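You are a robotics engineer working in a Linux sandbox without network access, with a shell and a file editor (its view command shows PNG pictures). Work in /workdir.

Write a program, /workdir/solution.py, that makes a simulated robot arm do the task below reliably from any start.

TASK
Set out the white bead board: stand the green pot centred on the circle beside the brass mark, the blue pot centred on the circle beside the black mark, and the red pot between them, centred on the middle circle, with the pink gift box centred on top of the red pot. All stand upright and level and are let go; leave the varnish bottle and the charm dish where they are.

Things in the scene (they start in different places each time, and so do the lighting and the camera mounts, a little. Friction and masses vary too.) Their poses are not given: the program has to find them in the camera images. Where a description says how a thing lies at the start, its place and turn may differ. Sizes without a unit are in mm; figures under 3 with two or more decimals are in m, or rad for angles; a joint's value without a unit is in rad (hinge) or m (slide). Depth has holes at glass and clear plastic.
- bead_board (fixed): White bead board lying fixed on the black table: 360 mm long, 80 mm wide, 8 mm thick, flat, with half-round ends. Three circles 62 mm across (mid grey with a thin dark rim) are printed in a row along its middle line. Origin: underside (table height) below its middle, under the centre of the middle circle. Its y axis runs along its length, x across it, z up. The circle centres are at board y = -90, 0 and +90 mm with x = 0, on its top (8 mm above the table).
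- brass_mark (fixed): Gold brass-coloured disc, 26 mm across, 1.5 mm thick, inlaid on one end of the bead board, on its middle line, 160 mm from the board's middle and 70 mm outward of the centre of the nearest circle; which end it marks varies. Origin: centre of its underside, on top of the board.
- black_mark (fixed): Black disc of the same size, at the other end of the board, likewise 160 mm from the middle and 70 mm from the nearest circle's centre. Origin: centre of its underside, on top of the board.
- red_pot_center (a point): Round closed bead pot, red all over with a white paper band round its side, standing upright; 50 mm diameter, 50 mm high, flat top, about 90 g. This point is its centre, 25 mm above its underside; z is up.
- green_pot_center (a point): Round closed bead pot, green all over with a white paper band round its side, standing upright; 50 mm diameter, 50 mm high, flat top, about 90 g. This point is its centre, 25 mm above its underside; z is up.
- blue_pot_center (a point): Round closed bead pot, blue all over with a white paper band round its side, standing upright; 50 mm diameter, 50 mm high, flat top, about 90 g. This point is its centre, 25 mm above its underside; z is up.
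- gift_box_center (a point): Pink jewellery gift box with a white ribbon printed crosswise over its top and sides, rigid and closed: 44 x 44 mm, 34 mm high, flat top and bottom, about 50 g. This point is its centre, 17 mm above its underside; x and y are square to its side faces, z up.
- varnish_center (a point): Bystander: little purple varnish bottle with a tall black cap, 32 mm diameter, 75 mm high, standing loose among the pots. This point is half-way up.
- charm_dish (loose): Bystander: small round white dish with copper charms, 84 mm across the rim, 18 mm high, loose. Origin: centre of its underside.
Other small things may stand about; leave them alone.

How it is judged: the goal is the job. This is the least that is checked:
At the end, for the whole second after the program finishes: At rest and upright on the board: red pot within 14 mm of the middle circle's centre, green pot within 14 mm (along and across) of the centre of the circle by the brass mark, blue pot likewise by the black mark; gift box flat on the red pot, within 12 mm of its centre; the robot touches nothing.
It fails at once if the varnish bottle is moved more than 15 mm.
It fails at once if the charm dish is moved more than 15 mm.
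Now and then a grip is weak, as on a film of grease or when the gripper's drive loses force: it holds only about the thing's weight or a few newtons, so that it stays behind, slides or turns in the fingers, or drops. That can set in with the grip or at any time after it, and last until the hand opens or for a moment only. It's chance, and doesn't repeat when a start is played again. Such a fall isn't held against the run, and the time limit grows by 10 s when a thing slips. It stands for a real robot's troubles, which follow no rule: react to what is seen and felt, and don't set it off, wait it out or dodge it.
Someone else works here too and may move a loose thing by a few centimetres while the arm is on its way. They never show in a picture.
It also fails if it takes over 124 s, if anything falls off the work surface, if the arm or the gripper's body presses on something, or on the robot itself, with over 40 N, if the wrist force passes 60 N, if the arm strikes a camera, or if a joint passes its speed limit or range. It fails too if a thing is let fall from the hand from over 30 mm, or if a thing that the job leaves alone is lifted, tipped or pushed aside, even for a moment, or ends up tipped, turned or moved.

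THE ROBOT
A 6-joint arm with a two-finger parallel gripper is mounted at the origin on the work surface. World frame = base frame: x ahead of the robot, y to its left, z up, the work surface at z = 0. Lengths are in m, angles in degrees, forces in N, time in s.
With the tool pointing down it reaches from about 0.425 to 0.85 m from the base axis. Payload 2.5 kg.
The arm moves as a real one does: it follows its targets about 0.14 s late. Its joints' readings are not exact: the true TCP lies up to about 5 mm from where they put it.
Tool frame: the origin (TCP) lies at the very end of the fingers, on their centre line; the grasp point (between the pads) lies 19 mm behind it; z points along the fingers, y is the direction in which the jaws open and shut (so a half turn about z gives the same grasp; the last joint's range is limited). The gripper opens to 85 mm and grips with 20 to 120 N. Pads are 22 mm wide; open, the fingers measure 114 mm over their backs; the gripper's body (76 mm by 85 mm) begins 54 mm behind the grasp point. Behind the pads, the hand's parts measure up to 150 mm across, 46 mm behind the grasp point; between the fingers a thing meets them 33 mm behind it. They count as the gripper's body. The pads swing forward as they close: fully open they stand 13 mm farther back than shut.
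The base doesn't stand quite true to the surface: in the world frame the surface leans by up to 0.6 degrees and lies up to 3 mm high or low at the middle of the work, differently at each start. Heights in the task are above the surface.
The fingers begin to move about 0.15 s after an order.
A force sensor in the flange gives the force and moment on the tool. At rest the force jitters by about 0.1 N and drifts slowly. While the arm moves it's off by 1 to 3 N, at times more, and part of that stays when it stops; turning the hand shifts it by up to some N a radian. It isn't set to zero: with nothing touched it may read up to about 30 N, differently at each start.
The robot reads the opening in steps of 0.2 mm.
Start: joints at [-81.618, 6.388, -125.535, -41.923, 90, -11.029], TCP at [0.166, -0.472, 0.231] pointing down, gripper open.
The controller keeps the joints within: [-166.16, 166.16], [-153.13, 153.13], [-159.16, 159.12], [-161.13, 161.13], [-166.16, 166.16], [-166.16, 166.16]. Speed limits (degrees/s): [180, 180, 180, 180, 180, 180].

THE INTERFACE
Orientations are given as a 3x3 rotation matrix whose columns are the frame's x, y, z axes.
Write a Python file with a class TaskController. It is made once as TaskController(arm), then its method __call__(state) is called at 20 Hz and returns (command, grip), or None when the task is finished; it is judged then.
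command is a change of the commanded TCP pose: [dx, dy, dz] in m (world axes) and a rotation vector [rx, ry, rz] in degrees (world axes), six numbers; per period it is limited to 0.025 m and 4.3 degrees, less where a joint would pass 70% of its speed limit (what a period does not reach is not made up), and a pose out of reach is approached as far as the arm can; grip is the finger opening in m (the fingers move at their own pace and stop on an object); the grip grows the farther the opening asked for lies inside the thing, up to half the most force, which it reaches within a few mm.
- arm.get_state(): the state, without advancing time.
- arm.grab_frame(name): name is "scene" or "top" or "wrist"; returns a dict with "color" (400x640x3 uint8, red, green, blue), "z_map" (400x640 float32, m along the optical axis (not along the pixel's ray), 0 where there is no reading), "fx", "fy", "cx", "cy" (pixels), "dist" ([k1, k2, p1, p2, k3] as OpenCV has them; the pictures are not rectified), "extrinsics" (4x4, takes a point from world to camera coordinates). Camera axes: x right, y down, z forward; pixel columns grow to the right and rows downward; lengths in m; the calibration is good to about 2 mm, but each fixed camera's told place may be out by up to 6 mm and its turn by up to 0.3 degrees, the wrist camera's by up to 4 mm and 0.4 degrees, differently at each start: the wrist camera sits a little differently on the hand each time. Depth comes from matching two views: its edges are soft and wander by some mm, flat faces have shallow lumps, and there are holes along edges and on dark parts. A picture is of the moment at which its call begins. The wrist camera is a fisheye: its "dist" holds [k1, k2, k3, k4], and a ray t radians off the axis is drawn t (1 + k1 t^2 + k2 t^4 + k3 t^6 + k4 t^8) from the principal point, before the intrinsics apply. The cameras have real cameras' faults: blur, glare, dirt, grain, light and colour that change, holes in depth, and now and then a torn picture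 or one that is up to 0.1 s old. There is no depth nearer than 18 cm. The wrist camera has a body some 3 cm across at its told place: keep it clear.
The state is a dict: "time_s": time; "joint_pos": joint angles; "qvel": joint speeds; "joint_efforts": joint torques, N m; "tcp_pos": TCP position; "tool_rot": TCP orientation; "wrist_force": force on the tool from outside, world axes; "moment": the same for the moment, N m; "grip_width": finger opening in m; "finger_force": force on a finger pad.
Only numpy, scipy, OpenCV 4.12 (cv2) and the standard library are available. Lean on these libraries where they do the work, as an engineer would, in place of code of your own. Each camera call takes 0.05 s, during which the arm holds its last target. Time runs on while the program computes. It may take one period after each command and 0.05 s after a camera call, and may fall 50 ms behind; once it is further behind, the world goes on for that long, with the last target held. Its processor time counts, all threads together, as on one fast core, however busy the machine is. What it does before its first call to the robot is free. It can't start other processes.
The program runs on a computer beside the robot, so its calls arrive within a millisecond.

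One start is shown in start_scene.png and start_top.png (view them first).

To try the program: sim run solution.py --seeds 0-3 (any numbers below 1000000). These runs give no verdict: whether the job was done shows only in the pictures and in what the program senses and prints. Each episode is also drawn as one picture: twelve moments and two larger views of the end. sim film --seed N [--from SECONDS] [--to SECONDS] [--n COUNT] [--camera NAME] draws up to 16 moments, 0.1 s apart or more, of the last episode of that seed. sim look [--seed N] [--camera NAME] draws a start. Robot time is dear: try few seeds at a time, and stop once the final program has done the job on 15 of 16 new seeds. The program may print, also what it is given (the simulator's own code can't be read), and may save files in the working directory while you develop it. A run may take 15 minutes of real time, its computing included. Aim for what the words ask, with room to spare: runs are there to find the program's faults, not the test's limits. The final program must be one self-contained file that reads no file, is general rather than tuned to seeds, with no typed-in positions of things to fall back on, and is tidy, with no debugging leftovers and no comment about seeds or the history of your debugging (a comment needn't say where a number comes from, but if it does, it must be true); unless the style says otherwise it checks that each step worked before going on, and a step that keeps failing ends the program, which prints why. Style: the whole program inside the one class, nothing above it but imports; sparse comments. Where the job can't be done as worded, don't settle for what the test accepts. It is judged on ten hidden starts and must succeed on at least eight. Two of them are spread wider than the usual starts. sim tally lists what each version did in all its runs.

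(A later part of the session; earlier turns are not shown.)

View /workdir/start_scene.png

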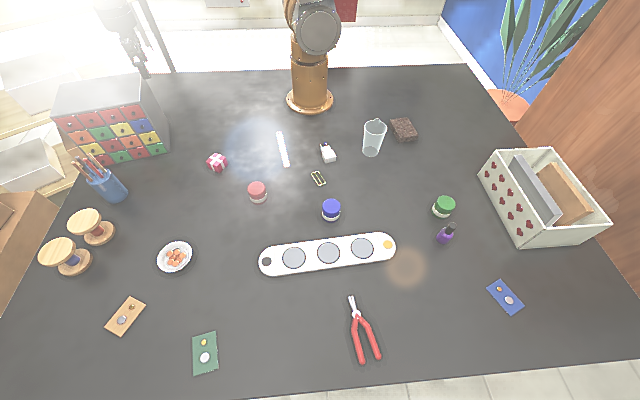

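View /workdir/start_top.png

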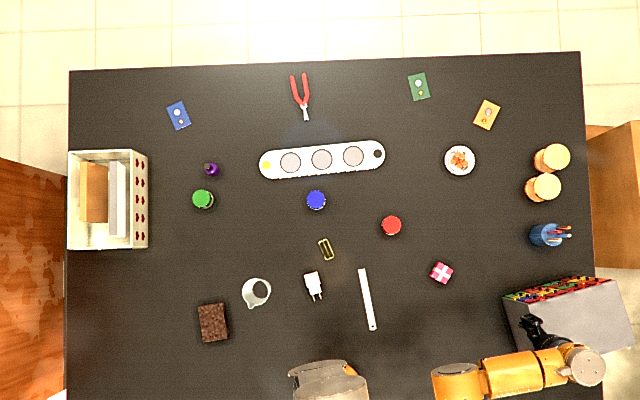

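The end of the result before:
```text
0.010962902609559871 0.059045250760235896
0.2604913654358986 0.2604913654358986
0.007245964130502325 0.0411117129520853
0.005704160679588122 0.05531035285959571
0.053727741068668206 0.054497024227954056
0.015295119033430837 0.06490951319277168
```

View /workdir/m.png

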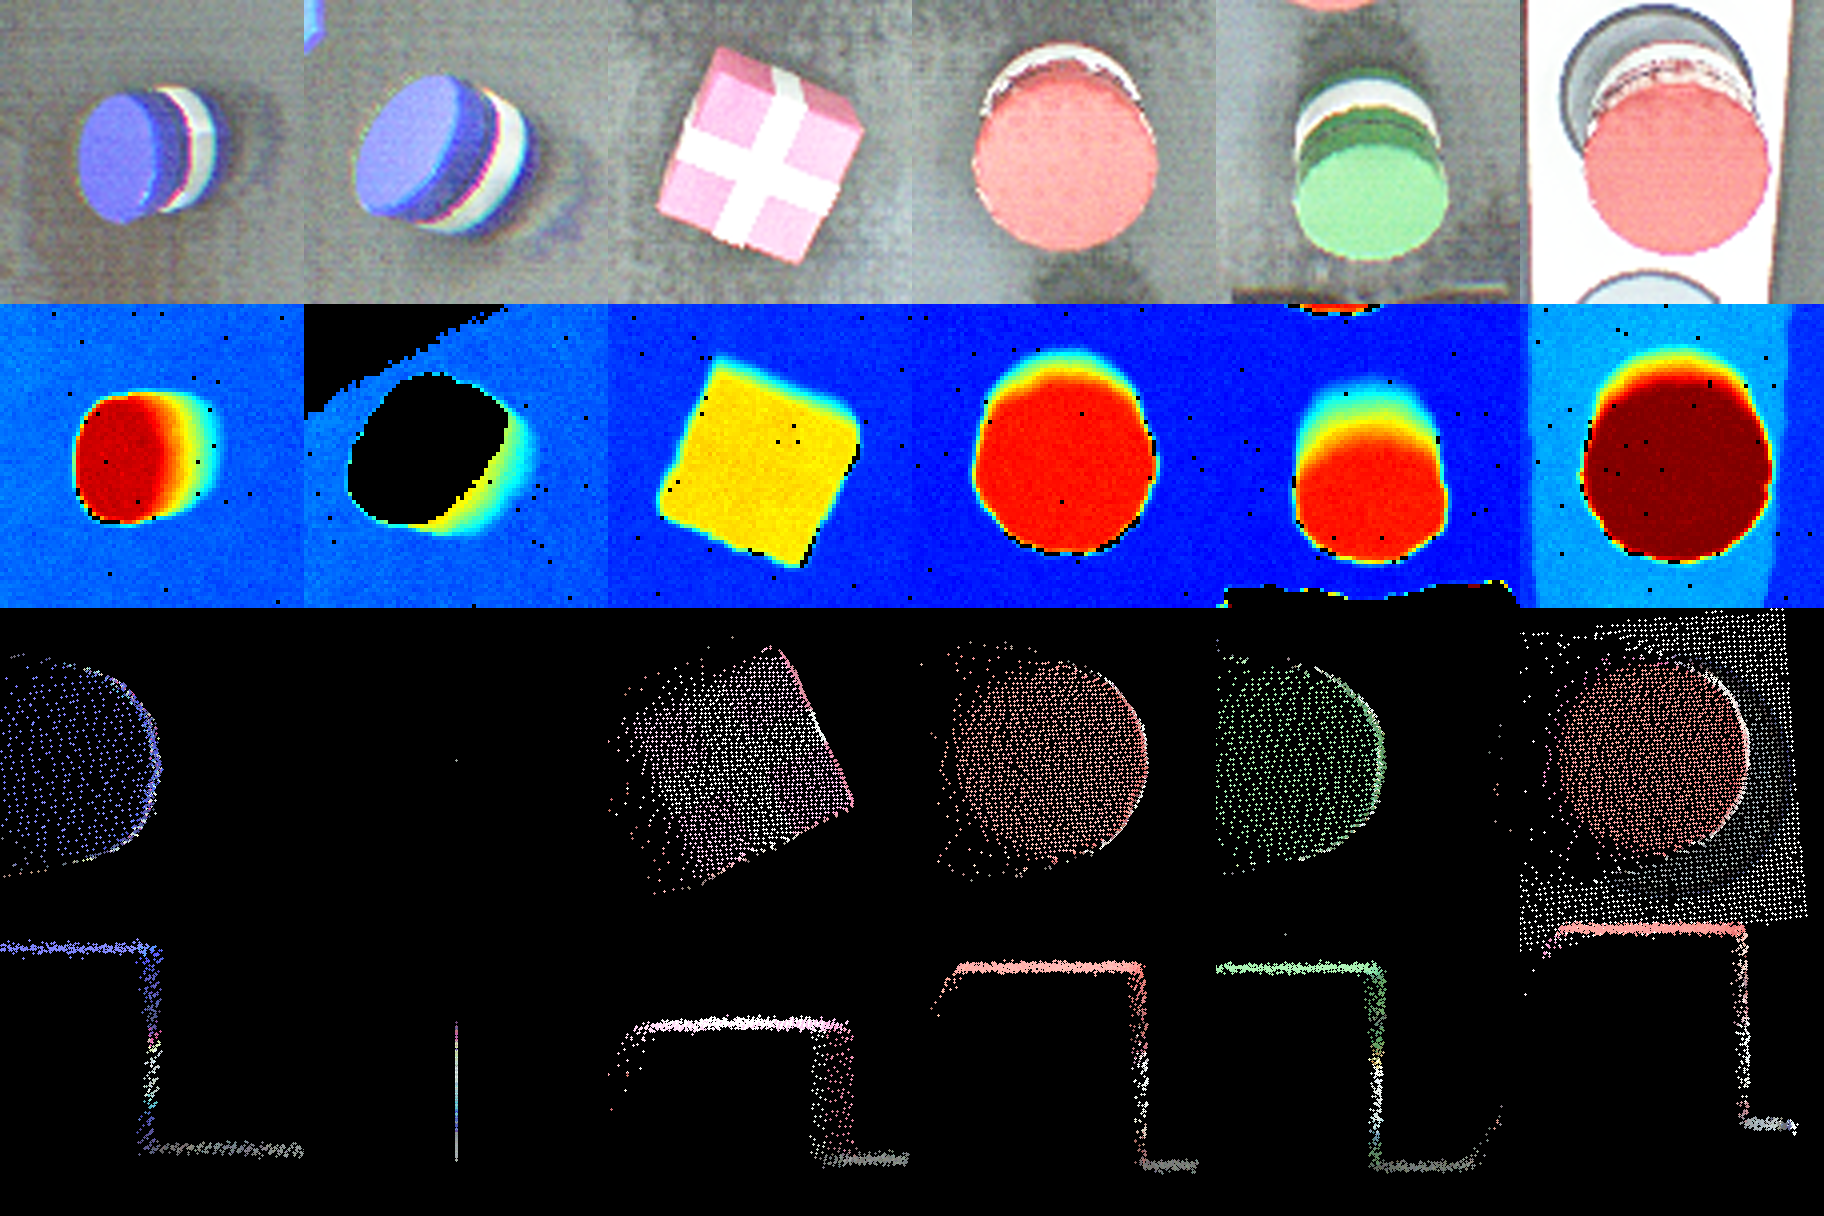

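```bash
cd /workdir; cat > solution.py <<'E'
from types import SimpleNamespace

import cv2
import numpy as np
from scipy import ndimage, optimize, sparse
from scipy.sparse.csgraph import dijkstra
from scipy.spatial.transform import Rotation


class TaskController:
    """Sets three pots and a gift box out on the bead board.

    The fixed cameras give a first survey; the wrist camera measures each thing
    before it is picked and after it is placed. Steps are generators that yield
    one command per period. Lengths are in m, angles in rad, hues in degrees.
    """

    BOX = "gift box"
    RED, GREEN, BLUE = POTS = ("red pot", "green pot", "blue pot")
    HUE = {RED: 0, GREEN: 122, BLUE: 236, BOX: 333}
    VARNISH_HUE, VARNISH_TOP = 278, 0.078
    POT_SIZE, BOX_SIZE = (0.050, 0.050), (0.044, 0.034)
    BOARD_TOP, BOARD_RADIUS, BOARD_STRAIGHT = 0.008, 0.040, 0.140
    CIRCLE = {GREEN: 0.090, RED: 0.0, BOX: 0.0, BLUE: -0.090}
    MARK = 0.160

    PERIOD = 0.05
    REACH = (0.41, 0.85)
    TURN_RATE = np.radians(70)
    HOVER = 0.125
    CARRY_GAP = 0.018
    RIGHTING_TILT = np.radians(65)
    MAX_TRIES = 6

    CELL = 0.005
    MAP_ORIGIN = np.array([-0.1, -0.85])
    MAP_SHAPE = (220, 340)

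    def __init__(self, arm):
        self.arm = arm
        self.state = None
        self.grip = 0.085
        self.pos = self.rot = None
        self.yaw = self.tilt = 0.0
        self.rays = {}
        self.mount_error = np.zeros(3)
        self.plane = np.zeros(3)
        self.board = None  # x, y, heading towards the brass mark
        self.scene_board = None
        self.cells = np.moveaxis(np.indices(self.MAP_SHAPE), 0, -1) * self.CELL + self.MAP_ORIGIN
        self.heights = np.zeros(self.MAP_SHAPE, np.float32)
        self.fixtures = np.zeros(self.MAP_SHAPE, np.float32)
        self.where = {}
        self.up = {name: np.array([0.0, 0.0, 1.0]) for name in self.HUE}
        self.placings = dict.fromkeys(self.HUE, 0)
        self.done, self.fallen = set(), set()
        self.held = None
        self.steps = self._job()

    def __call__(self, state):
        self.state = state
        try:
            return next(self.steps), self.grip
        except StopIteration:
            return None
        except RuntimeError as reason:
            print(f"Stopped: {reason}")
            return None

    # ---- The job ----

    def _job(self):
        yield from self._wait(0.3)
        self._survey()
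        yield from self._settle()
        self.yaw = self._heading(self.rot[:, 0])
        yield from self._calibrate()
        order = sorted(self.POTS, key=lambda n: np.linalg.norm(self.where[n] - self._goal(n)))
        order.append(self.BOX)
        tries = dict.fromkeys(order, 0)
        while len(self.done) < len(order):
            name = next(n for n in order if n not in self.done)
            trouble = yield from self._transfer(name)
            tries[name] += 1
            if not trouble and name == self.BOX:
                trouble = yield from self._final_check()
            if trouble:
                print(f"{name}: {trouble}")
                if tries[name] >= self.MAX_TRIES:
                    raise RuntimeError(f"gave up on the {name} after {tries[name]} tries: {trouble}")
        print("The board is set out.")

    def _survey(self):
        top, scene = self._view("top"), self._view("scene")
        self.board = self._fit_board(top, self._search_board(top), 0.02)
        guess = self._search_board(scene) if self.board is None else self.board
        self.scene_board = self._fit_board(scene, guess, 0.025)
        if self.board is None:
            self.board = self.scene_board
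        if self.board is None:
            raise RuntimeError("the bead board is not to be seen")
        self._map_glass(top, scene)
        for view in (scene, top):
            self._map_view(view, noise=0.013, ceiling=self.state["tcp_pos"][2] - 0.005)
        for name in self.HUE:
            spot = self._spot(name, [top, scene]) or self._spot_from_afar(name)
            if spot is None:
                raise RuntimeError(f"the {name} is not to be seen")
            self.where[name] = spot.xy

    def _calibrate(self):
        """Two views of the board half a turn apart give its place and the camera's offset."""
        middle = self.board[:2]
        first = self._heading(middle) - np.pi / 2
        first += (self.board[2] - first + np.pi / 2) % np.pi - np.pi / 2
        for height in (0.13, 0.17):
            fits, turns, contrast = [], [], 0.0
            for yaw in (first, first + np.pi):
                yield from self._travel(middle, height, np.clip(yaw, *self._yaw_range(middle)))
                view = self._look()
                fit = self._fit_board(view, self.board, 0.025)
                if fit is None:
                    break
                fits.append(fit)
                turns.append(self.rot[:2, :2])
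                contrast += self._mark_contrast(view, fit)
            if len(fits) == 2 and abs(contrast) > 20:
                break
        else:
            raise RuntimeError("the wrist camera cannot make out the board and its marks")
        self.mount_error[:2] = np.linalg.solve(turns[0] - turns[1], (fits[0] - fits[1])[:2])
        heading = (fits[0][2] + fits[1][2]) / 2 + (np.pi if contrast < 0 else 0.0)
        self.board = np.r_[fits[0][:2] - turns[0] @ self.mount_error[:2], heading]
        self.fixtures[self._off_board(self.cells) < 0] = self.BOARD_TOP

    def _transfer(self, name):
        """One try at putting a thing in its place; returns what went wrong, if anything."""
        thing = yield from self._line_up(name)
        if thing is None:
            return "it could not be found or would not keep still"
        if thing.clearance < 0.003:
            return "there is no room for the fingers"
        trouble = yield from self._pick(name, thing)
        if not trouble:
            trouble = yield from (self._deliver() if thing.upright else self._stand_up(thing))
        yield from self._let_go(name)
        return trouble or (yield from self._check(name))

    def _line_up(self, name):
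        """Hovers over the thing until a fresh look agrees with the planned grasp."""
        thing = yield from self._find(name)
        if thing is not None and name in self.fallen:
            yield from self._read_way_up(name, thing)
            thing = yield from self._find(name)
        for _ in range(5):
            if thing is None:
                break
            self._plan_grasp(name, thing)
            if (np.linalg.norm(thing.centre[:2] - self.pos[:2]) < 0.004
                    and abs(thing.yaw - self.yaw) < 0.12 and self.pos[2] < thing.top + 0.06):
                return thing
            height = thing.top + 0.05 - self._table(thing.centre)
            yield from self._travel(thing.centre[:2], height, thing.yaw)
            thing = self._measure(name, self._look()) or (yield from self._find(name))
        return None

    def _find(self, name):
        for attempt, (back, rise) in enumerate(((0, 0), (0.04, 0.06), (-0.03, 0.04))):
            if attempt:
                spot = self._spot_from_afar(name)
                if spot is not None:
                    self.where[name] = spot.xy
            xy = self.where[name]
            yaw, _ = self._best_yaw(xy, 0.012, self._opening(name), self._any_yaw())
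            height = max(self.HOVER, self._at(self.heights, xy) + 0.05) + rise
            yield from self._travel(self._reachable(xy - back * self._unit(yaw)), height, yaw)
            thing = self._measure(name, self._look())
            if thing is not None:
                return thing
        return None

    def _pick(self, name, thing):
        width = self._size(name)[0]
        xy = thing.centre[:2]
        hold = max(thing.top - thing.bottom - 0.038, 0.008)
        self.grip = self._opening(name)
        yield from self._move([*xy, thing.top + 0.012], 0.12, thing.yaw)
        blocked = self._force_guard(8)
        if (yield from self._move([*xy, thing.bottom + hold], 0.06, stop=blocked)):
            yield from self._step(self.state["tcp_pos"] + [0, 0, 0.004])
            return "the fingers met something on the way down"
        yield from self._wait(0.1)
        self.grip = width - 0.02
        yield from self._wait(0.6)
        if abs(self.state["grip_width"] - width) > 0.007:
            return "the fingers did not close on it squarely"
        self.held = SimpleNamespace(name=name, hold=hold, width=self.state["grip_width"], slid=0)
        self._memorise_hold(thing)
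        self.heights[np.linalg.norm(self.cells - xy, axis=-1) < 0.045] = 0
        if name == self.BOX:
            self._map_pots()
        return None

    def _deliver(self):
        name = self.held.name
        goal, level = self._goal(name), self._goal_level(name)
        yaw, room = self._best_yaw(goal, level + self.held.hold, self._opening(name), self._any_yaw())
        if room < 0.003:
            yield from self._set_down(self._ground(self.pos[:2]))
            return "there is no room for the fingers at its place"
        trouble = yield from self._carry(goal, level, yaw)
        if trouble:
            return trouble
        if name == self.BOX and self._red_pot_strayed():
            self.done.discard(self.RED)
            trouble = yield from self._carry(self._free_spots()[0], 0.0, self.yaw)
            return trouble or (yield from self._set_down(0.0)) or "put aside, as the red pot has moved"
        self.placings[name] += 1
        return (yield from self._set_down(level))

    def _carry(self, xy, level, yaw):
        path = self._route(xy, level + self.CARRY_GAP, self.held.hold)
        struck = self._force_guard(20)

        def upset():
            return self._dropped() or struck() or (self._sliding() and self._can_stand(self.pos[:2]))

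        stopped = yield from self._move(path[0], 0.08, stop=self._dropped)
        if not stopped:
            yield from self._wait(0.1)
            stopped = upset() or (yield from self._move(path, 0.18, yaw, stop=upset))
        yield from self._settle()
        self.where[self.held.name] = self.pos[:2]
        if self._dropped():
            return "it slipped out of the fingers"
        if stopped:
            yield from self._set_down(self._ground(self.pos[:2]))
            return "it slid or was bumped, and was put down for a new grip"
        yield from self._move([*xy, self.pos[2]], 0.05)
        return None

    def _set_down(self, level):
        """Lowers the held thing until it is felt to stand, or must be standing."""
        rest = self._table(self.pos) + level + self.held.hold
        forces = [self.state["wrist_force"][2]] * 4
        while self.pos[2] > rest - 0.006 and not self._dropped():
            forces.append(self.state["wrist_force"][2])
            if forces[-1] - np.median(forces) > 4:
                yield from self._step([*self.pos[:2], self.state["tcp_pos"][2]])
                break
            speed = 0.03 if self.pos[2] > rest + 0.004 else 0.014
            yield from self._step(self.pos - [0, 0, speed * self.PERIOD])
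        return "it slipped out of the fingers" if self._dropped() else None

    def _let_go(self, name):
        if self.held and self._dropped():
            self.fallen.add(name)
            yield from self._move(self.pos + [0, 0, 0.04], 0.15)
        self.held = None
        self.grip = self._opening(name)
        for _ in range(40):
            yield from self._wait(self.PERIOD)
            if self.state["grip_width"] > self.grip - 0.004:
                break
        else:
            raise RuntimeError("the fingers do not open")
        if self.tilt:
            yield from self._wait(0.4)
            yield from self._move(self.pos - 0.04 * self.rot[:, 2], 0.1)
        height = np.clip(self.pos[2] + 0.09, self.HOVER, max(self.pos[2], 0.16))
        yield from self._move([*self.pos[:2], height], 0.2)
        if self.tilt:
            yield from self._move(self.pos, 0.1, tilt=0.0)
        yield from self._settle()

    def _check(self, name):
        view = self._look()
        thing = self._measure(name, view) or (yield from self._find(name))
        return self._judge(name, thing, 0.004 if self.placings[name] < 2 else 0.006)

    def _final_check(self):
        across = self.board[2] + np.pi / 2
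        xy = self.board[:2]
        yaw, _ = self._best_yaw(xy, 0.17, self.grip, across + np.pi * np.arange(-4, 4))
        yield from self._travel(self._reachable(xy - 0.04 * self._unit(yaw)), 0.17, yaw)
        view = self._look()
        for name in (self.GREEN, self.BLUE, self.BOX):
            thing = self._measure(name, view) or (yield from self._find(name))
            trouble = self._judge(name, thing, 0.007)
            if trouble:
                return f"last look at the {name}: {trouble}"
        return None

    def _judge(self, name, thing, tolerance):
        self.done.discard(name)
        if thing is None:
            return "it is not to be seen where it was put"
        level = thing.bottom - self._table(thing.centre)
        if thing.axes[2, 2] < 0.99 or abs(level - self._goal_level(name)) > 0.006:
            self.fallen.add(name)
            return "it does not stand level in its place"
        error = np.linalg.norm(thing.centre[:2] - self._goal(name))
        if error > tolerance:
            return f"it stands {error * 1000:.0f} mm off centre"
        self.done.add(name)
        return None

    # ---- Fallen things ----

    def _read_way_up(self, name, thing):
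        """From a slanting view: a pot's band is nearer its foot, the box's ribbon crosses its top."""
        self._plan_grasp(name, thing)
        xy = self._reachable(thing.centre[:2] + 0.06 * self._unit(thing.yaw))
        yield from self._travel(xy, self.HOVER, thing.yaw)
        view = self._look()
        thing = self._measure(name, view)
        if thing is None:
            return
        self.fallen.discard(name)
        width, height = self._size(name)
        up = thing.axes[:, 2]
        local = (view.points - thing.centre) @ thing.axes
        radius = np.hypot(local[:, 0], local[:, 1])
        if name == self.BOX:
            side = np.sign(up @ (view.eye - thing.centre))
            face = (abs(side * local[:, 2] - height / 2) < 0.004) & (radius < 0.02)
            off_cross = abs(local[:, :2]).min(axis=1)
            cross, rest = view.chroma[face & (off_cross < 0.003)], view.chroma[face & (off_cross > 0.008)]
            if min(len(cross), len(rest)) > 8:
                plain = np.median(cross) > max(0.7 * np.median(rest), 20)
                self.up[name] = up * (-side if plain else side)
        else:
            wall = (abs(radius - width / 2) < 0.004) & (view.height > 0.011)
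            low, high = (view.chroma[wall & (abs(local[:, 2] - z) < 0.004)] for z in (-0.01, 0.01))
            if min(len(low), len(high)) > 8:
                self.up[name] = up if np.median(low) < np.median(high) else -up

    def _stand_up(self, thing):
        """Tips the held thing past its balance on a free spot, so that it settles on the next face."""
        name = self.held.name
        corners = (self._outline(name) @ thing.axes.T + thing.centre - self.pos) @ self.rot
        facing_away = thing.axes[:, 2] @ self.rot[:, 0] < -0.5
        xy, yaw = self._tipping_spot()
        if xy is None:
            yield from self._set_down(self._ground(self.pos[:2]))
            return "it has fallen over and there is no room to stand it up"
        trouble = yield from self._carry(xy, 0.0, yaw)
        if trouble:
            return trouble
        if not facing_away:
            self.held.hold = -(corners @ self._orientation(yaw, self.RIGHTING_TILT)[2]).min()
            height = self._table(xy) + self.held.hold + self.CARRY_GAP
            yield from self._move([*xy, height], 0.05, tilt=self.RIGHTING_TILT, stop=self._force_guard(25))
            yield from self._settle()
        self.fallen.add(name)
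        return (yield from self._set_down(0.0)) or "it had fallen over and was turned"

    # ---- Feeling the grip ----

    def _force_guard(self, limit):
        start = self.state["wrist_force"]
        return lambda: np.linalg.norm(self.state["wrist_force"] - start) > limit

    def _dropped(self):
        return self.state["grip_width"] < self.held.width - 0.008

    def _tint(self, frame):
        phases = np.radians(self.HUE[self.held.name] - np.array([0, 120, 240]))
        return cv2.blur(frame["color"][self.held.window] @ np.cos(phases).astype(np.float32), (3, 3))

    def _memorise_hold(self, thing):
        """Keeps a picture of the held thing's far top edge, which climbs the image if it slides."""
        frame = self.arm.grab_frame("wrist")
        edge = np.r_[thing.centre[:2], thing.top] - self.rot[:, 0] * self.held.width / 2
        u, v = self._project(self._camera("wrist", frame), edge).astype(int)
        self.held.window = np.s_[v - 70:v + 12, u - 36:u + 36]
        self.held.patch = self._tint(frame)[30:-4, 4:-4]
        self.held.seen = self.state["time_s"]

    def _sliding(self):
        if self.state["time_s"] > self.held.seen + 0.28:
            self.held.seen = self.state["time_s"]
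            self.held.slid = all(self._slide_pixels() > 6 for _ in range(2))
        return self.held.slid

    def _slide_pixels(self):
        tint = self._tint(self.arm.grab_frame("wrist"))
        _, score, _, (_, row) = cv2.minMaxLoc(cv2.matchTemplate(tint, self.held.patch, cv2.TM_CCOEFF_NORMED))
        return 30 - row if score > 0.55 else 0

    # ---- Motion ----

    def _step(self, pos):
        pos, rot = np.array(pos, float), self._orientation(self.yaw, self.tilt)
        command = np.r_[pos - self.pos, Rotation.from_matrix(rot @ self.rot.T).as_rotvec(degrees=True)]
        self.pos, self.rot = pos, rot
        yield command

    def _wait(self, seconds):
        for _ in range(round(seconds / self.PERIOD)):
            yield np.zeros(6)

    def _settle(self):
        yield from self._wait(0.25)
        for _ in range(15):
            if abs(self.state["qvel"]).max() < 1.0:
                break
            yield np.zeros(6)
        self.pos, self.rot = np.array(self.state["tcp_pos"]), np.array(self.state["tool_rot"])

    def _move(self, path, speed, yaw=None, tilt=None, stop=None):
        """Follows the points with eased speed; returns True if stop() cut it short."""
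        path = np.vstack([self.pos, path])
        along = np.r_[0, np.cumsum(np.linalg.norm(np.diff(path, axis=0), axis=1) + 1e-9)]
        start = np.array([self.yaw, self.tilt])
        turn = np.array([self.yaw if yaw is None else yaw, self.tilt if tilt is None else tilt]) - start
        seconds = max(along[-1] / speed, (abs(turn) * [1, 2]).max() / self.TURN_RATE)
        count = int(seconds / self.PERIOD) + 1
        pace = np.convolve(np.ones(count), np.ones(min(count + 1, 4 + int(speed * 12))))
        for share in np.cumsum(pace) / pace.sum():
            self.yaw, self.tilt = start + share * turn
            yield from self._step([np.interp(share * along[-1], along, axis) for axis in path.T])
            if stop and stop():
                return True
        return False

    def _travel(self, xy, height, yaw):
        """Takes the empty hand to a height above the table, over whatever is in the way."""
        path = self._route(xy, height)
        if path[0, 2] > self.pos[2] + 0.01:
            yield from self._move(path[0], 0.2)
        if (yield from self._move(path, 0.33, yaw, stop=self._force_guard(30))):
            yield from self._step(self.state["tcp_pos"])
            raise RuntimeError("the hand ran into something")
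        yield from self._settle()

    # ---- Planning ----

    def _obstacles(self):
        return np.maximum(self.heights, self.fixtures)

    def _route(self, xy, height, hold=None):
        """A TCP path to xy; a thing that hangs `hold` below the TCP goes round others, not over."""
        ground = cv2.dilate(self._obstacles(), np.ones((2, 2), np.uint8))[::2, ::2]
        cells, cell = self.cells[::2, ::2], 2 * self.CELL
        carrying = hold is not None
        gap = self.CARRY_GAP + hold if carrying else 0.025
        layers = ((0.05, gap), (0.09, -0.025), (0.12, -0.1))  # fingers, knuckles, camera
        need = np.max([self._grow(ground, radius / cell) + rise for radius, rise in layers], axis=0)
        track = np.linspace(self.pos[:2], xy, 5)
        if np.linalg.norm(xy - self.pos[:2]) > 0.05:
            radius = np.linalg.norm(cells, axis=-1)
            cost = 1 + 100 * abs(radius - np.clip(radius, self.REACH[0] + 0.06, self.REACH[1] - 0.07))
            if carrying:
                room = ndimage.distance_transform_edt(ground < 0.013) * cell
                cost += 30 * (need - gap) + 150 * np.clip(0.08 - room, 0, 0.04)
                cost += self._off_board(cells) < 0.03
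            else:
                cost += 30 * np.maximum(need - height, 0)
            nodes = self._cheapest_path(cost, self._index(self.pos[:2]) // 2, self._index(xy) // 2)
            track = np.pad(np.vstack([self.pos[:2], cells[nodes][1:-1], xy]), ((8, 8), (0, 0)),
                           "reflect", reflect_type="odd")
            track = ndimage.gaussian_filter1d(track, 2, axis=0)[8:-8]
        along = np.r_[0, np.cumsum(np.linalg.norm(np.diff(track, axis=0), axis=1))]
        lift = need[tuple(np.minimum((self._index(track) + 1) // 2, np.array(need.shape) - 1).T)]
        now = self.pos[2] - self._table(self.pos)
        if carrying:
            lift[0], lift[-1] = max(lift[0], now), max(lift[-1], height + hold)
        else:
            lift = np.maximum(lift, np.linspace(now, height, len(lift)))
        ramped = (lift - 1.2 * abs(along[:, None] - along)).max(axis=1)
        return np.c_[np.vstack([track, xy]), np.r_[ramped, lift[-1]] + self._table(np.vstack([track, xy]))]

    @staticmethod
    def _cheapest_path(cost, start, goal):
        ids = np.arange(cost.size).reshape(cost.shape)
        source = ids[2:-2, 2:-2].ravel()
        hops = np.array([(0, 1), (1, 0), (1, 1), (1, -1), (1, 2), (2, 1), (1, -2), (2, -1)])
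        target = source[:, None] + hops @ [cost.shape[1], 1]
        weight = (cost.ravel()[source, None] + cost.ravel()[target]) * np.linalg.norm(hops, axis=1)
        graph = sparse.csr_matrix((weight.ravel(), (np.repeat(source, len(hops)), target.ravel())),
                                  shape=(cost.size, cost.size))
        _, towards = dijkstra(graph, directed=False, indices=ids[tuple(goal)], return_predecessors=True)
        nodes = [ids[tuple(start)]]
        while towards[nodes[-1]] >= 0:
            nodes.append(towards[nodes[-1]])
        return np.unravel_index(nodes, cost.shape)

    def _plan_grasp(self, name, thing):
        up = thing.axes[:, 2]
        turns = np.arange(-6, 7)
        if abs(up[2]) < 0.7:
            options = [self._heading(up) + 2 * np.pi * turns, self._heading(up) + np.pi * turns]
        elif name == self.BOX:
            options = [self._heading(thing.axes[:, 0]) + np.pi / 2 * turns]
        else:
            options = [self._any_yaw()]
        height = thing.bottom + 0.01 - self._table(thing.centre)
        for yaws in options:
            thing.yaw, thing.clearance = self._best_yaw(thing.centre[:2], height, self._opening(name), yaws)
            if thing.clearance > 0.005:
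                break

    def _any_yaw(self):
        return self.yaw + np.radians(np.arange(-180, 181, 6))

    def _yaw_range(self, xy):
        middle = (self.yaw + np.radians(self.state["joint_pos"][5])
                  + self._heading(xy) - self._heading(self.pos))
        return middle - np.radians(158), middle + np.radians(158)

    def _best_yaw(self, xy, height, opening, yaws):
        """The yaw that leaves the open hand most room for least turning, and that room."""
        low, high = self._yaw_range(xy)
        yaws = yaws[(yaws > low) & (yaws < high)]
        if not len(yaws):
            return self.yaw, 0.0
        ground = self._obstacles()
        distance = np.linalg.norm(self.cells - xy, axis=-1)
        near = (distance > 0.042) & (distance < 0.15) & (ground > max(height - 0.006, 0.011))
        offset, rise = self.cells[near] - xy, ground[near] - height
        ahead, aside = self._unit(yaws) @ offset.T, abs(self._unit(yaws + np.pi / 2) @ offset.T)
        room = np.full(len(yaws), 0.03)
        # Fingers, knuckles, body, camera: centre ahead, half length, half width, underside.
        for centre, length, width, under in ((0, 0.014, opening / 2 + 0.016, 0.0), (0, 0.02, 0.075, 0.042),
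                                             (0, 0.04, 0.045, 0.07), (0.06, 0.045, 0.025, 0.115)):
            hit = rise > under - 0.008
            gaps = np.hypot(np.maximum(abs(ahead[:, hit] - centre) - length, 0),
                            np.maximum(aside[:, hit] - width, 0))
            room = np.minimum(room, gaps.min(axis=1, initial=1.0))
        strain = np.maximum(abs(yaws - (low + high) / 2) - np.radians(110), 0)
        best = np.argmax(room - 0.005 * abs(yaws - self.yaw) - 0.008 * strain - (room < 0.005))
        return yaws[best], room[best]

    def _can_stand(self, xy):
        near = np.linalg.norm(self.cells - xy, axis=-1) < 0.05
        return abs(self._off_board(xy)) > 0.03 and self._obstacles()[near].max() < self._ground(xy) + 0.004

    def _free_spots(self):
        """Bare places on the table within easy reach, nearest first."""
        room = ndimage.distance_transform_edt(self._obstacles() == 0) * self.CELL
        radius = np.linalg.norm(self.cells, axis=-1)
        room[(radius < 0.48) | (radius > 0.72) | (self.cells[..., 0] < 0.3)] = 0
        spots = self.cells[::3, ::3][room[::3, ::3] >= min(0.06, room[::3, ::3].max())]
        return spots[np.argsort(np.linalg.norm(spots - self.pos[:2], axis=1))]

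    def _tipping_spot(self):
        """A free spot and a yaw at which hand and wrist can lean back over the table."""
        back = np.arange(0.03, 0.40, 0.02)
        headroom = np.clip(0.015 + 0.45 * (back - 0.12), 0.012, 0.085)
        ground = self._grow(self._obstacles(), 0.085 / self.CELL)
        for xy in self._free_spots():
            for yaw in sorted(self._heading(xy) + np.radians([-110, 110]), key=lambda y: abs(y - self.yaw)):
                behind = xy - back[:, None] * self._unit(yaw)
                if np.linalg.norm(behind[-1]) < self.REACH[1] and (self._at(ground, behind) < headroom).all():
                    return xy, yaw
        return None, None

    # ---- Cameras ----

    def _camera(self, name, frame):
        pose = np.linalg.inv(frame["extrinsics"])
        fisheye = name == "wrist"
        eye = pose[:3, 3] - (self.state["tool_rot"] @ self.mount_error if fisheye else 0)
        matrix = np.array([[frame["fx"], 0, frame["cx"]], [0, frame["fy"], frame["cy"]], [0, 0, 1]])
        return SimpleNamespace(eye=eye, rot=pose[:3, :3], fisheye=fisheye, matrix=matrix,
                               dist=np.array(frame["dist"], float))

    @staticmethod
    def _project(camera, points):
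        local = (points - camera.eye) @ camera.rot
        flat = local[..., :2] / np.maximum(local[..., 2:], 1e-3)
        radius = np.linalg.norm(flat, axis=-1, keepdims=True) + 1e-9
        t = np.arctan(radius) if camera.fisheye else radius
        drawn = t * (1 + camera.dist[0] * t ** 2 + camera.dist[1] * t ** 4)
        return flat * drawn / radius * camera.matrix.diagonal()[:2] + camera.matrix[:2, 2]

    def _sample(self, view, image, xy, height):
        """The image at a 2-D array of places, all at one height above the table."""
        z = xy @ view.plane[:2] + view.plane[2] + height
        pixels = self._project(view, np.dstack([xy, z])).astype(np.float32)
        return cv2.remap(image, pixels, None, cv2.INTER_LINEAR)

    def _view(self, name):
        """The median of three frames as coloured points with heights above the table."""
        frames = [self.arm.grab_frame(name) for _ in range(3)]
        colour, depth = (np.maximum(np.minimum(a, b), np.minimum(np.maximum(a, b), c))
                         for a, b, c in ([f[key] for f in frames] for key in ("color", "z_map")))
        view = self._camera(name, frames[-1])
        if name not in self.rays:
            pixels = np.indices(depth.shape, np.float32)[::-1].reshape(2, -1).T.reshape(-1, 1, 2).copy()
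            flat = (cv2.fisheye if view.fisheye else cv2).undistortPoints(pixels, view.matrix, view.dist)
            self.rays[name] = np.dstack([flat.reshape(*depth.shape, 2), np.ones_like(depth)])
        rays = self.rays[name]
        stretch = np.sqrt(rays[..., 0] ** 2 + rays[..., 1] ** 2 + 1)
        distance = depth * stretch
        nearest = cv2.erode(np.where(depth > 0, distance, np.float32(9)), None)
        jump = np.minimum(distance - nearest, cv2.dilate(distance, None) - distance)
        valid = (depth > 0) & (stretch < 2.5) & (jump < 4 * distance / frames[0]["fx"])
        points = (rays[valid] * depth[valid, None]) @ view.rot.T + view.eye
        view.plane = self._fit_table(points[::23])
        view.points, view.height = points, points[:, 2] - points[:, :2] @ view.plane[:2] - view.plane[2]
        view.holes = (depth == 0).astype(np.uint8)
        view.covered = view.holes.copy()
        view.covered[valid] = view.height > 0.022
        view.grey = cv2.cvtColor(colour, cv2.COLOR_RGB2GRAY).astype(np.float32)
        hsv = cv2.cvtColor(cv2.blur(colour, (3, 3)).astype(np.float32), cv2.COLOR_RGB2HSV)[valid]
        view.hue, view.chroma = hsv[:, 0], hsv[:, 1] * hsv[:, 2]
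        return view

    def _look(self):
        view = self._view("wrist")
        self.plane = view.plane
        self._map_view(view, noise=0.005, ceiling=0.25, span=0.4)
        return view

    @staticmethod
    def _fit_table(points):
        rows, plane = np.c_[points[:, :2], np.ones(len(points))], np.zeros(3)
        for band in (0.03, 0.012, 0.006, 0.004, 0.003):
            flat = abs(points[:, 2] - rows @ plane) < band
            plane = np.linalg.lstsq(rows[flat], points[flat, 2], rcond=None)[0]
        return plane

    # ---- Height map ----

    def _map_view(self, view, noise, ceiling, span=2.0):
        """Cells seen bare are cleared; the others keep the greatest height seen."""
        offset = view.points[:, :2] - view.eye[:2]
        keep = (view.height > -0.02) & (view.height < ceiling) & (np.hypot(*offset.T) < span)
        seen = np.full(self.MAP_SHAPE, -1, np.float32)
        np.maximum.at(seen.ravel(), self._index(view.points[keep, :2]) @ [self.MAP_SHAPE[1], 1],
                      view.height[keep].astype(np.float32))
        bare = (seen > -1) & (seen < 0.013) & (self.heights < 0.1)
        seen[seen < noise] = 0
        self.heights = np.where(bare, seen, np.maximum(self.heights, seen))
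        # The varnish bottle's black cap may give no depth.
        purple = view.points[keep & self._coloured(view, self.VARNISH_HUE, 14, 45) & (view.height < 0.06), :2]
        if len(purple) > 15:
            middle = np.median(purple, axis=0)
            if np.median(np.linalg.norm(purple - middle, axis=1)) < 0.016:
                self.heights[np.linalg.norm(self.cells - middle, axis=-1) < 0.015] = self.VARNISH_TOP

    def _map_glass(self, *views):
        """Clear things stand where both fixed cameras lack depth, from the table upwards."""
        holes = [cv2.morphologyEx(cv2.morphologyEx(v.holes, cv2.MORPH_OPEN, np.ones((4, 4), np.uint8)),
                                  cv2.MORPH_CLOSE, np.ones((17, 17), np.uint8)) for v in views]
        support = np.ones(self.MAP_SHAPE, np.uint8)
        for height in np.arange(0.02, 0.17, 0.02):
            for view, mask in zip(views, holes):
                support &= self._sample(view, mask, self.cells, height)
            if height > 0.05:
                self.fixtures[support > 0] = height + 0.01
            support = self._grow(support, 3)

    def _map_pots(self):
        for name in self.done.intersection(self.POTS):
            under = np.linalg.norm(self.cells - self.where[name], axis=-1) < self.POT_SIZE[0] / 2
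            self.heights[under] = self.BOARD_TOP + self.POT_SIZE[1]

    # ---- Finding the board ----

    def _search_board(self, view):
        grey = self._sample(view, view.grey, self.cells, self.BOARD_TOP)
        on_table = np.zeros(self.MAP_SHAPE, np.uint8)
        on_table[tuple(self._index(view.points[abs(view.height) < 0.02, :2]).T)] = 1
        on_table = cv2.blur(cv2.dilate(on_table, None).astype(np.float32), (21, 21)) > 0.75
        patch = np.moveaxis(np.mgrid[-42:43, -42:43], 0, -1) * self.CELL
        found = []
        for heading in np.radians(np.arange(0, 180, 4)):
            off = self._off_board(patch, np.array([0, 0, heading]))
            inside, outside = (off < 0) & (off > -0.014), (off > 0) & (off < 0.014)
            score = cv2.filter2D(grey, -1, inside / inside.sum() - outside / outside.sum()) * on_table
            found.append((score.max(), *self.cells.reshape(-1, 2)[score.argmax()], heading))
        return np.array(max(found)[1:])

    def _fit_board(self, view, board, search):
        """Fits the board's outline to the bright-to-dark edges near it; None if it does not fit."""
        arc = self._unit(np.linspace(-np.pi / 2, np.pi / 2, 25))
        side = np.c_[np.linspace(-1, 1, 35) * self.BOARD_STRAIGHT, np.zeros(35)]
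        normals = np.vstack([arc, np.tile([0, 1], (35, 1))])
        outline = np.vstack([np.tile(side[-1], (25, 1)), side]) + self.BOARD_RADIUS * normals
        normals, outline = np.vstack([normals, -normals]), np.vstack([outline, -outline])
        covered = cv2.dilate(cv2.medianBlur(view.covered, 5), None)
        for span in (search, 0.01, 0.008):
            turn = np.array([self._unit(board[2]), self._unit(board[2] + np.pi / 2)])
            rim, out = outline @ turn, normals @ turn
            steps = np.arange(-span, span, 0.0004)
            probes = board[:2] + rim[:, None] + out[:, None] * steps[:, None]
            slope = ndimage.gaussian_filter1d(self._sample(view, view.grey, probes, self.BOARD_TOP), 3, order=1)
            edge = slope.argmin(axis=1)
            hidden = self._sample(view, covered, probes, self.BOARD_TOP)[np.arange(len(edge)), edge]
            good = (hidden == 0) & (slope.min(axis=1) < -1)
            if good.sum() < 50:
                return None
            rows = np.c_[out, rim[:, 0] * out[:, 1] - rim[:, 1] * out[:, 0], np.ones(len(rim))][good]
            fit = optimize.least_squares(lambda x: rows @ x - 1000 * steps[edge[good]], np.zeros(4), loss="soft_l1")
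            board = board + fit.x[:3] / 1000
        return board if (abs(fit.fun) < 2).sum() > 55 else None

    def _mark_contrast(self, view, board):
        """How much brighter the mark ahead is than the one behind."""
        patch = board[:2] + np.moveaxis(np.mgrid[-3:4, -3:4], 0, -1) * 0.002
        ahead, behind = (np.median(self._sample(view, view.grey, patch + end * self._unit(board[2]), self.BOARD_TOP))
                         for end in (self.MARK, -self.MARK))
        return ahead - behind

    # ---- Finding the things ----

    def _coloured(self, view, hue, spread, chroma):
        mask = (view.height > 0.014) & (view.height < 0.115) & (view.chroma > chroma)
        mask[mask] = abs(self._hue_offset(view.hue[mask], hue)) < spread
        return mask

    def _spot_from_afar(self, name):
        return self._spot(name, [self._view("top"), self._view("scene")])

    def _spot(self, name, views, near=None):
        """The blob most like the thing in hue, size and height, or None."""
        width, height = self._size(name)
        tops = height + np.array([0, self.BOARD_TOP, self._goal_level(name)] if name in self.where else [0])
        spots = []
        for view in views:
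            mask = self._coloured(view, self.HUE[name], 35, 22)
            xy, rise, chroma = view.points[mask, :2], view.height[mask], view.chroma[mask]
            hue = self._hue_offset(view.hue[mask], self.HUE[name])
            raised = view.height > 0.04
            raised_xy, raised_height = view.points[raised, :2], view.height[raised]
            grid = np.zeros(self.MAP_SHAPE, np.uint8)
            cells = tuple(self._index(xy).T)
            grid[cells] = 1
            labels = cv2.connectedComponents(cv2.dilate(grid, None))[1][cells]
            for label in np.flatnonzero(np.bincount(labels) > 30):
                blob = labels == label
                top = np.percentile(rise[blob], 80)
                face = xy[blob & (rise > top - 0.012)]
                bounds = np.percentile(face, [3, 97], axis=0)
                middle = bounds.mean(axis=0)
                if not self.REACH[0] - 0.06 < np.linalg.norm(middle) < self.REACH[1] + 0.03:
                    continue
                above = raised_xy[abs(raised_height - top - 0.03) < 0.015]
                extent = 4 * np.sqrt(abs(np.linalg.eigvalsh(np.cov(face.T))))
                cost = ((np.average(hue[blob], weights=chroma[blob] ** 2) / 14) ** 2
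                        + (((extent - 0.05) / 0.014) ** 2).sum()
                        + min((abs(top - tops).min() / 0.006) ** 2, 2 if name in self.fallen else 6)
                        + 20 * (np.linalg.norm(above - middle, axis=1) < width * 0.7).sum() / blob.sum()
                        + 40 / np.percentile(chroma[blob], 80))
                if near is not None:
                    cost += (np.linalg.norm(middle - near) / 0.08) ** 2
                spots.append(SimpleNamespace(cost=cost, xy=middle, top=top))
        return min((s for s in spots if s.cost < 11), key=lambda s: s.cost, default=None)

    def _measure(self, name, view):
        """The thing's pose from a wrist view, or None."""
        spot = self._spot(name, [view], self.where[name])
        if spot is None:
            return None
        self.where[name] = spot.xy
        near = (view.height > max(0.012, spot.top - 0.045)) & (view.height < spot.top + 0.02)
        near[near] = np.linalg.norm(view.points[near, :2] - spot.xy, axis=1) < 0.042
        if near.sum() < 150:
            return None
        pose = (self._fit_level(name, view.points[near], view.height[near])
                or self._fit_tumbled(name, view.points[near]))
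        if pose is None:
            return None
        centre, axes = pose
        if axes[:, 2] @ (self.up[name] + [0, 0, 0.3]) < 0:
            axes = axes * [1, -1, -1]
        self.where[name] = centre[:2]
        half = (self._outline(name) @ axes[2]).max()
        return SimpleNamespace(centre=centre, axes=axes, upright=axes[2, 2] > 0.7,
                               top=centre[2] + half, bottom=centre[2] - half)

    def _fit_level(self, name, points, rise):
        """The pose from a whole, level top face."""
        width, height = self._size(name)
        face = points[abs(rise - np.percentile(rise, 70)) < 0.003]
        if len(face) < 100 or np.linalg.svd(face - face.mean(axis=0), full_matrices=False)[2][2, 2] ** 2 < 0.996:
            return None
        hull = cv2.convexHull((face[:, :2] * 1000).astype(np.float32))
        _, sides, angle = cv2.minAreaRect(hull)
        if abs(np.array(sides) / 1000 - width).max() > 0.0045:
            return None
        moments = cv2.moments(hull)
        xy = np.array([moments["m10"], moments["m01"]]) / moments["m00"] / 1000
        return (np.r_[xy, np.median(face[:, 2]) - height / 2],
                Rotation.from_euler("z", angle, degrees=True).as_matrix())

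    def _fit_tumbled(self, name, points):
        """The pose from fitting the whole solid, starting from several ways it may lie."""
        width, height = self._size(name)
        points = points[::len(points) // 300 + 1]
        middle = np.r_[np.median(points[:, :2], axis=0), np.percentile(points[:, 2], 95) - width / 2]

        def axes(x, start):
            return cv2.Rodrigues(x[3:] * 40)[0] @ start

        def misfit(x, start):
            local = abs((points - middle - x[:3]) @ axes(x, start))
            across = local[:, :2].max(axis=1) if name == self.BOX else np.hypot(local[:, 0], local[:, 1])
            return np.maximum(across - width / 2, local[:, 2] - height / 2) * 1000

        angles = [(0, 0), (0, 45), (90, 0), (90, 45), (90, 90), (90, 135)]
        fits = [(optimize.least_squares(misfit, np.zeros(6), args=(start,), loss="soft_l1",
                                        x_scale=0.005, max_nfev=25), start)
                for start in Rotation.from_euler("yz", angles, degrees=True).as_matrix()]
        fit, start = min(fits, key=lambda pair: pair[0].cost * (1 if pair[1][2, 2] > 0.5 else 1.2))
        centre, frame = middle + fit.x[:3], axes(fit.x, start)
        bottom = centre[2] - (self._outline(name) @ frame[2]).max() - self._table(centre)
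        if np.mean(abs(fit.fun) < 2) < 0.75 or bottom < -0.005:
            return None
        return centre, frame

    def _red_pot_strayed(self):
        """Whether the scene camera sees the red pot's lid beside the middle circle."""
        if self.scene_board is None:
            return False
        view = self._view("scene")
        lid = self._coloured(view, self.HUE[self.RED], 20, 35) & (abs(view.height - 0.055) < 0.008)
        distance = np.linalg.norm(view.points[lid, :2] - self.scene_board[:2], axis=1)
        distance = distance[distance < 0.12]
        return (distance > 0.035).sum() > max(20, 0.2 * len(distance))

    # ---- Geometry ----

    def _size(self, name):
        return self.BOX_SIZE if name == self.BOX else self.POT_SIZE

    def _opening(self, name):
        return self._size(name)[0] + 0.026

    def _outline(self, name):
        """Points on the thing's top and bottom edges, in its own frame."""
        width, height = self._size(name)
        count, radius = (4, width / np.sqrt(2)) if name == self.BOX else (24, width / 2)
        ring = radius * self._unit(np.pi / 4 + 2 * np.pi * np.arange(count) / count)
        return np.vstack([np.c_[ring, np.full(count, z)] for z in (-height / 2, height / 2)])

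    def _goal(self, name):
        if name == self.BOX:
            return self.where[self.RED]
        return self.board[:2] + self.CIRCLE[name] * self._unit(self.board[2])

    def _goal_level(self, name):
        return self.BOARD_TOP + (self.POT_SIZE[1] if name == self.BOX else 0.0)

    def _off_board(self, xy, board=None):
        """Signed distance from the board's outline."""
        board = self.board if board is None else board
        along, across = (abs((xy - board[:2]) @ self._unit(board[2] + turn)) for turn in (0, np.pi / 2))
        return np.hypot(np.maximum(along - self.BOARD_STRAIGHT, 0), across) - self.BOARD_RADIUS

    def _ground(self, xy):
        return self.BOARD_TOP if self._off_board(xy) < 0.02 else 0.0

    def _table(self, point):
        return point[..., :2] @ self.plane[:2] + self.plane[2]

    def _reachable(self, xy):
        radius = np.linalg.norm(xy)
        return xy * np.clip(radius, *self.REACH) / radius

    def _index(self, xy):
        return np.clip(np.rint((xy - self.MAP_ORIGIN) / self.CELL).astype(int), 0, np.array(self.MAP_SHAPE) - 1)

    def _at(self, grid, xy):
        return grid[tuple(self._index(xy).T)]

    @staticmethod
    def _grow(grid, cells):
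        size = 2 * round(cells) + 1
        return cv2.dilate(grid, cv2.getStructuringElement(cv2.MORPH_ELLIPSE, (size, size)))

    @staticmethod
    def _orientation(yaw, tilt):
        """Tool down with its x axis at yaw, then leaned so that the camera side rises."""
        return Rotation.from_euler("xyz", [np.pi, -tilt, yaw]).as_matrix()

    @staticmethod
    def _unit(angle):
        return np.stack([np.cos(angle), np.sin(angle)], axis=-1)

    @staticmethod
    def _heading(vector):
        return np.arctan2(vector[1], vector[0])

    @staticmethod
    def _hue_offset(hue, reference):
        return (hue - reference + 180) % 360 - 180
E
cat > dbg_tail.py <<'E'

import pickle, time
Base = TaskController
np.set_printoptions(precision=1, suppress=True, linewidth=170)
class TaskController(Base):
    def __init__(s, arm):
        super().__init__(arm); s.rec=dict(log=[],views=[],routes=[],hand=[]); s.buf=[]; s.sl=[]
        def grab(n):
            f=arm.grab_frame(n); s.buf=s.buf[-2:]+[f]; return f
        s.arm=SimpleNamespace(grab_frame=grab,get_state=arm.get_state)
    def p(s,*a): print('%.1f'%s.state['time_s'],*a)
    def __call__(s, st):
        try: r=super().__call__(st)
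        except Exception:
            import traceback; print(traceback.format_exc()); r=None
        s.rec['log'].append((st,s.pos,s.grip))
        if r is None:
            n='data/r%d.pkl'%(time.time()*1000%1e9); print(n); pickle.dump(s.rec,open(n,'wb'))
        return r
    def _view(s,n):
        v=super()._view(n); s.rec['views'].append((n,s.state,list(s.buf),dict(s.where),s.mount_error.copy())); s.lv=v; return v
    def _route(s,*a):
        r=super()._route(*a); s.rec['routes'].append((r,s._obstacles(),len(a)>2)); return r
    def _calibrate(s):
        b=s.board.copy(); yield from super()._calibrate(); s.p('board',s.board*1e3,'top',b*1e3,'mount',s.mount_error*1e3)
    def _fit_tumbled(s,n,p):
        r=super()._fit_tumbled(n,p); s.p('  tumbled',n,r and (r[0]*1e3,r[1][:,2]*100)); return r
    def _measure(s,n,v):
        w=s.where[n]; t=super()._measure(n,v)
        if t is None: s.p('  NONE',n)
        elif np.linalg.norm(w-t.centre[:2])>.018: s.p('  moved',n,(t.centre[:2]-w)*1e3)
        return t
    def _pick(s,n,t):
        s.p('pick',n,t.centre*1e3,'yaw %.0f room %.0f'%(np.degrees(t.yaw),t.clearance*1e3)); s.sl=[]
        return (yield from super()._pick(n,t))
    def _slide_pixels(s):
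        r=super()._slide_pixels(); s.sl.append(r); s.rec['hand'].append((s.state['time_s'],s.buf[-1]['color'][150:330,240:400].copy(),r)); return r
    def _let_go(s,n):
        if s.held: s.p('  release h %.1f'%((s.state['tcp_pos'][2]-s._table(s.pos)-s.held.hold)*1e3),'ff %.0f'%s.state['finger_force'],s.sl if any(abs(x)>1 for x in s.sl) else '')
        yield from super()._let_go(n)
    def _judge(s,n,t,tol):
        if t is not None:
            b=s._fit_board(s.lv,s.board,.01)
            s.p('  judge',n,(t.centre[:2]-s._goal(n))*1e3,'vs seen board',None if b is None else (t.centre[:2]-b[:2]-s.CIRCLE[n]*s._unit(b[2]))*1e3)
        return super()._judge(n,t,tol)
E
cat solution.py dbg_tail.py > dbg.py; df -h . | tail -1; time sim run dbg.py --seeds 0
```

```text
/dev/vda        252G  1.7G   80G   3% /
seed 0: stopped at 31.87 s: the program stopped with an error, or used up its computing time (31.87 s, 0.33 s of it while the program computed)
  peaks (forces smoothed over 0.04 s; joint_speed as a share of its limit): {'wrist_N': 2.49, 'joint_speed': 0.39}
  printed:
    Traceback (most recent call last):
      File "/workdir/dbg.py", line 908, in __call__
        n='data/r%d.pkl'%(time.time()*1000%1e9); print(n); pickle.dump(s.rec,open(n,'wb'))
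                                                           ~~~~~~~~~~~^^^^^^^^^^^^^^^^^^^^
    OSError: [Errno 27] File too large
    7.4 board [ 623.5   -1.  4414.5] top [ 625.5    2.5 1276.5] mount [-1.4  0.4  0. ]
    8.9   tumbled blue pot (array([659.9, 252. ,  33.6]), array([ -0.4,  -1. , 100. ]))
    blue pot: there is no room for the fingers
    17.7   tumbled blue pot (array([659.1, 252.1,  33.5]), array([ -0.6,  -0.8, 100. ]))
    blue pot: it could not be found or would not keep still
    20.1   tumbled blue pot (array([658.8, 252.2,  33.5]), array([ -0.6,  -0.6, 100. ]))
    20.8   tumbled blue pot (array([660.4, 252.4,  33.4]), array([ -0.3,  -0.1, 100. ]))
    blue pot: it could not be found or would not keep still
    22.9   tumbled blue pot (array([659.7, 252.6,  33.5]), array([ -0.2,  -0.7, 100. ]))
    24.4   tumbled blue pot (array([658.9, 252.4,  33.4]), array([  0.1,  -0.8, 100. ]))
    25.1   tumbled blue pot (array([659.8, 252.3,  33.5]), array([  0.1,  -1.1, 100. ]))
    blue pot: it could not be found or would not keep still
    27.9   tumbled blue pot (array([660.1, 252.7,  33.6]), array([  0.4,  -0.7, 100. ]))
    blue pot: it could not be found or would not keep still
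    29.0   tumbled blue pot (array([659.3, 252.1,  33.5]), array([ -0. ,  -0.6, 100. ]))
    29.6   tumbled blue pot (array([659.8, 252.4,  33.6]), array([ -0.6,  -0.9, 100. ]))
    31.2   tumbled blue pot (array([660.8, 253.2,  33.5]), array([  0.4,   0.2, 100. ]))
    blue pot: it could not be found or would not keep still
    Stopped: gave up on the blue pot after 6 tries: it could not be found or would not keep still
    data/r215394387.pkl
seed 0 drawn, picture: /workdir/pics/film_3_0.png
1 run

real	1m11.536s
user	0m0.035s
sys	0m0.004s
```

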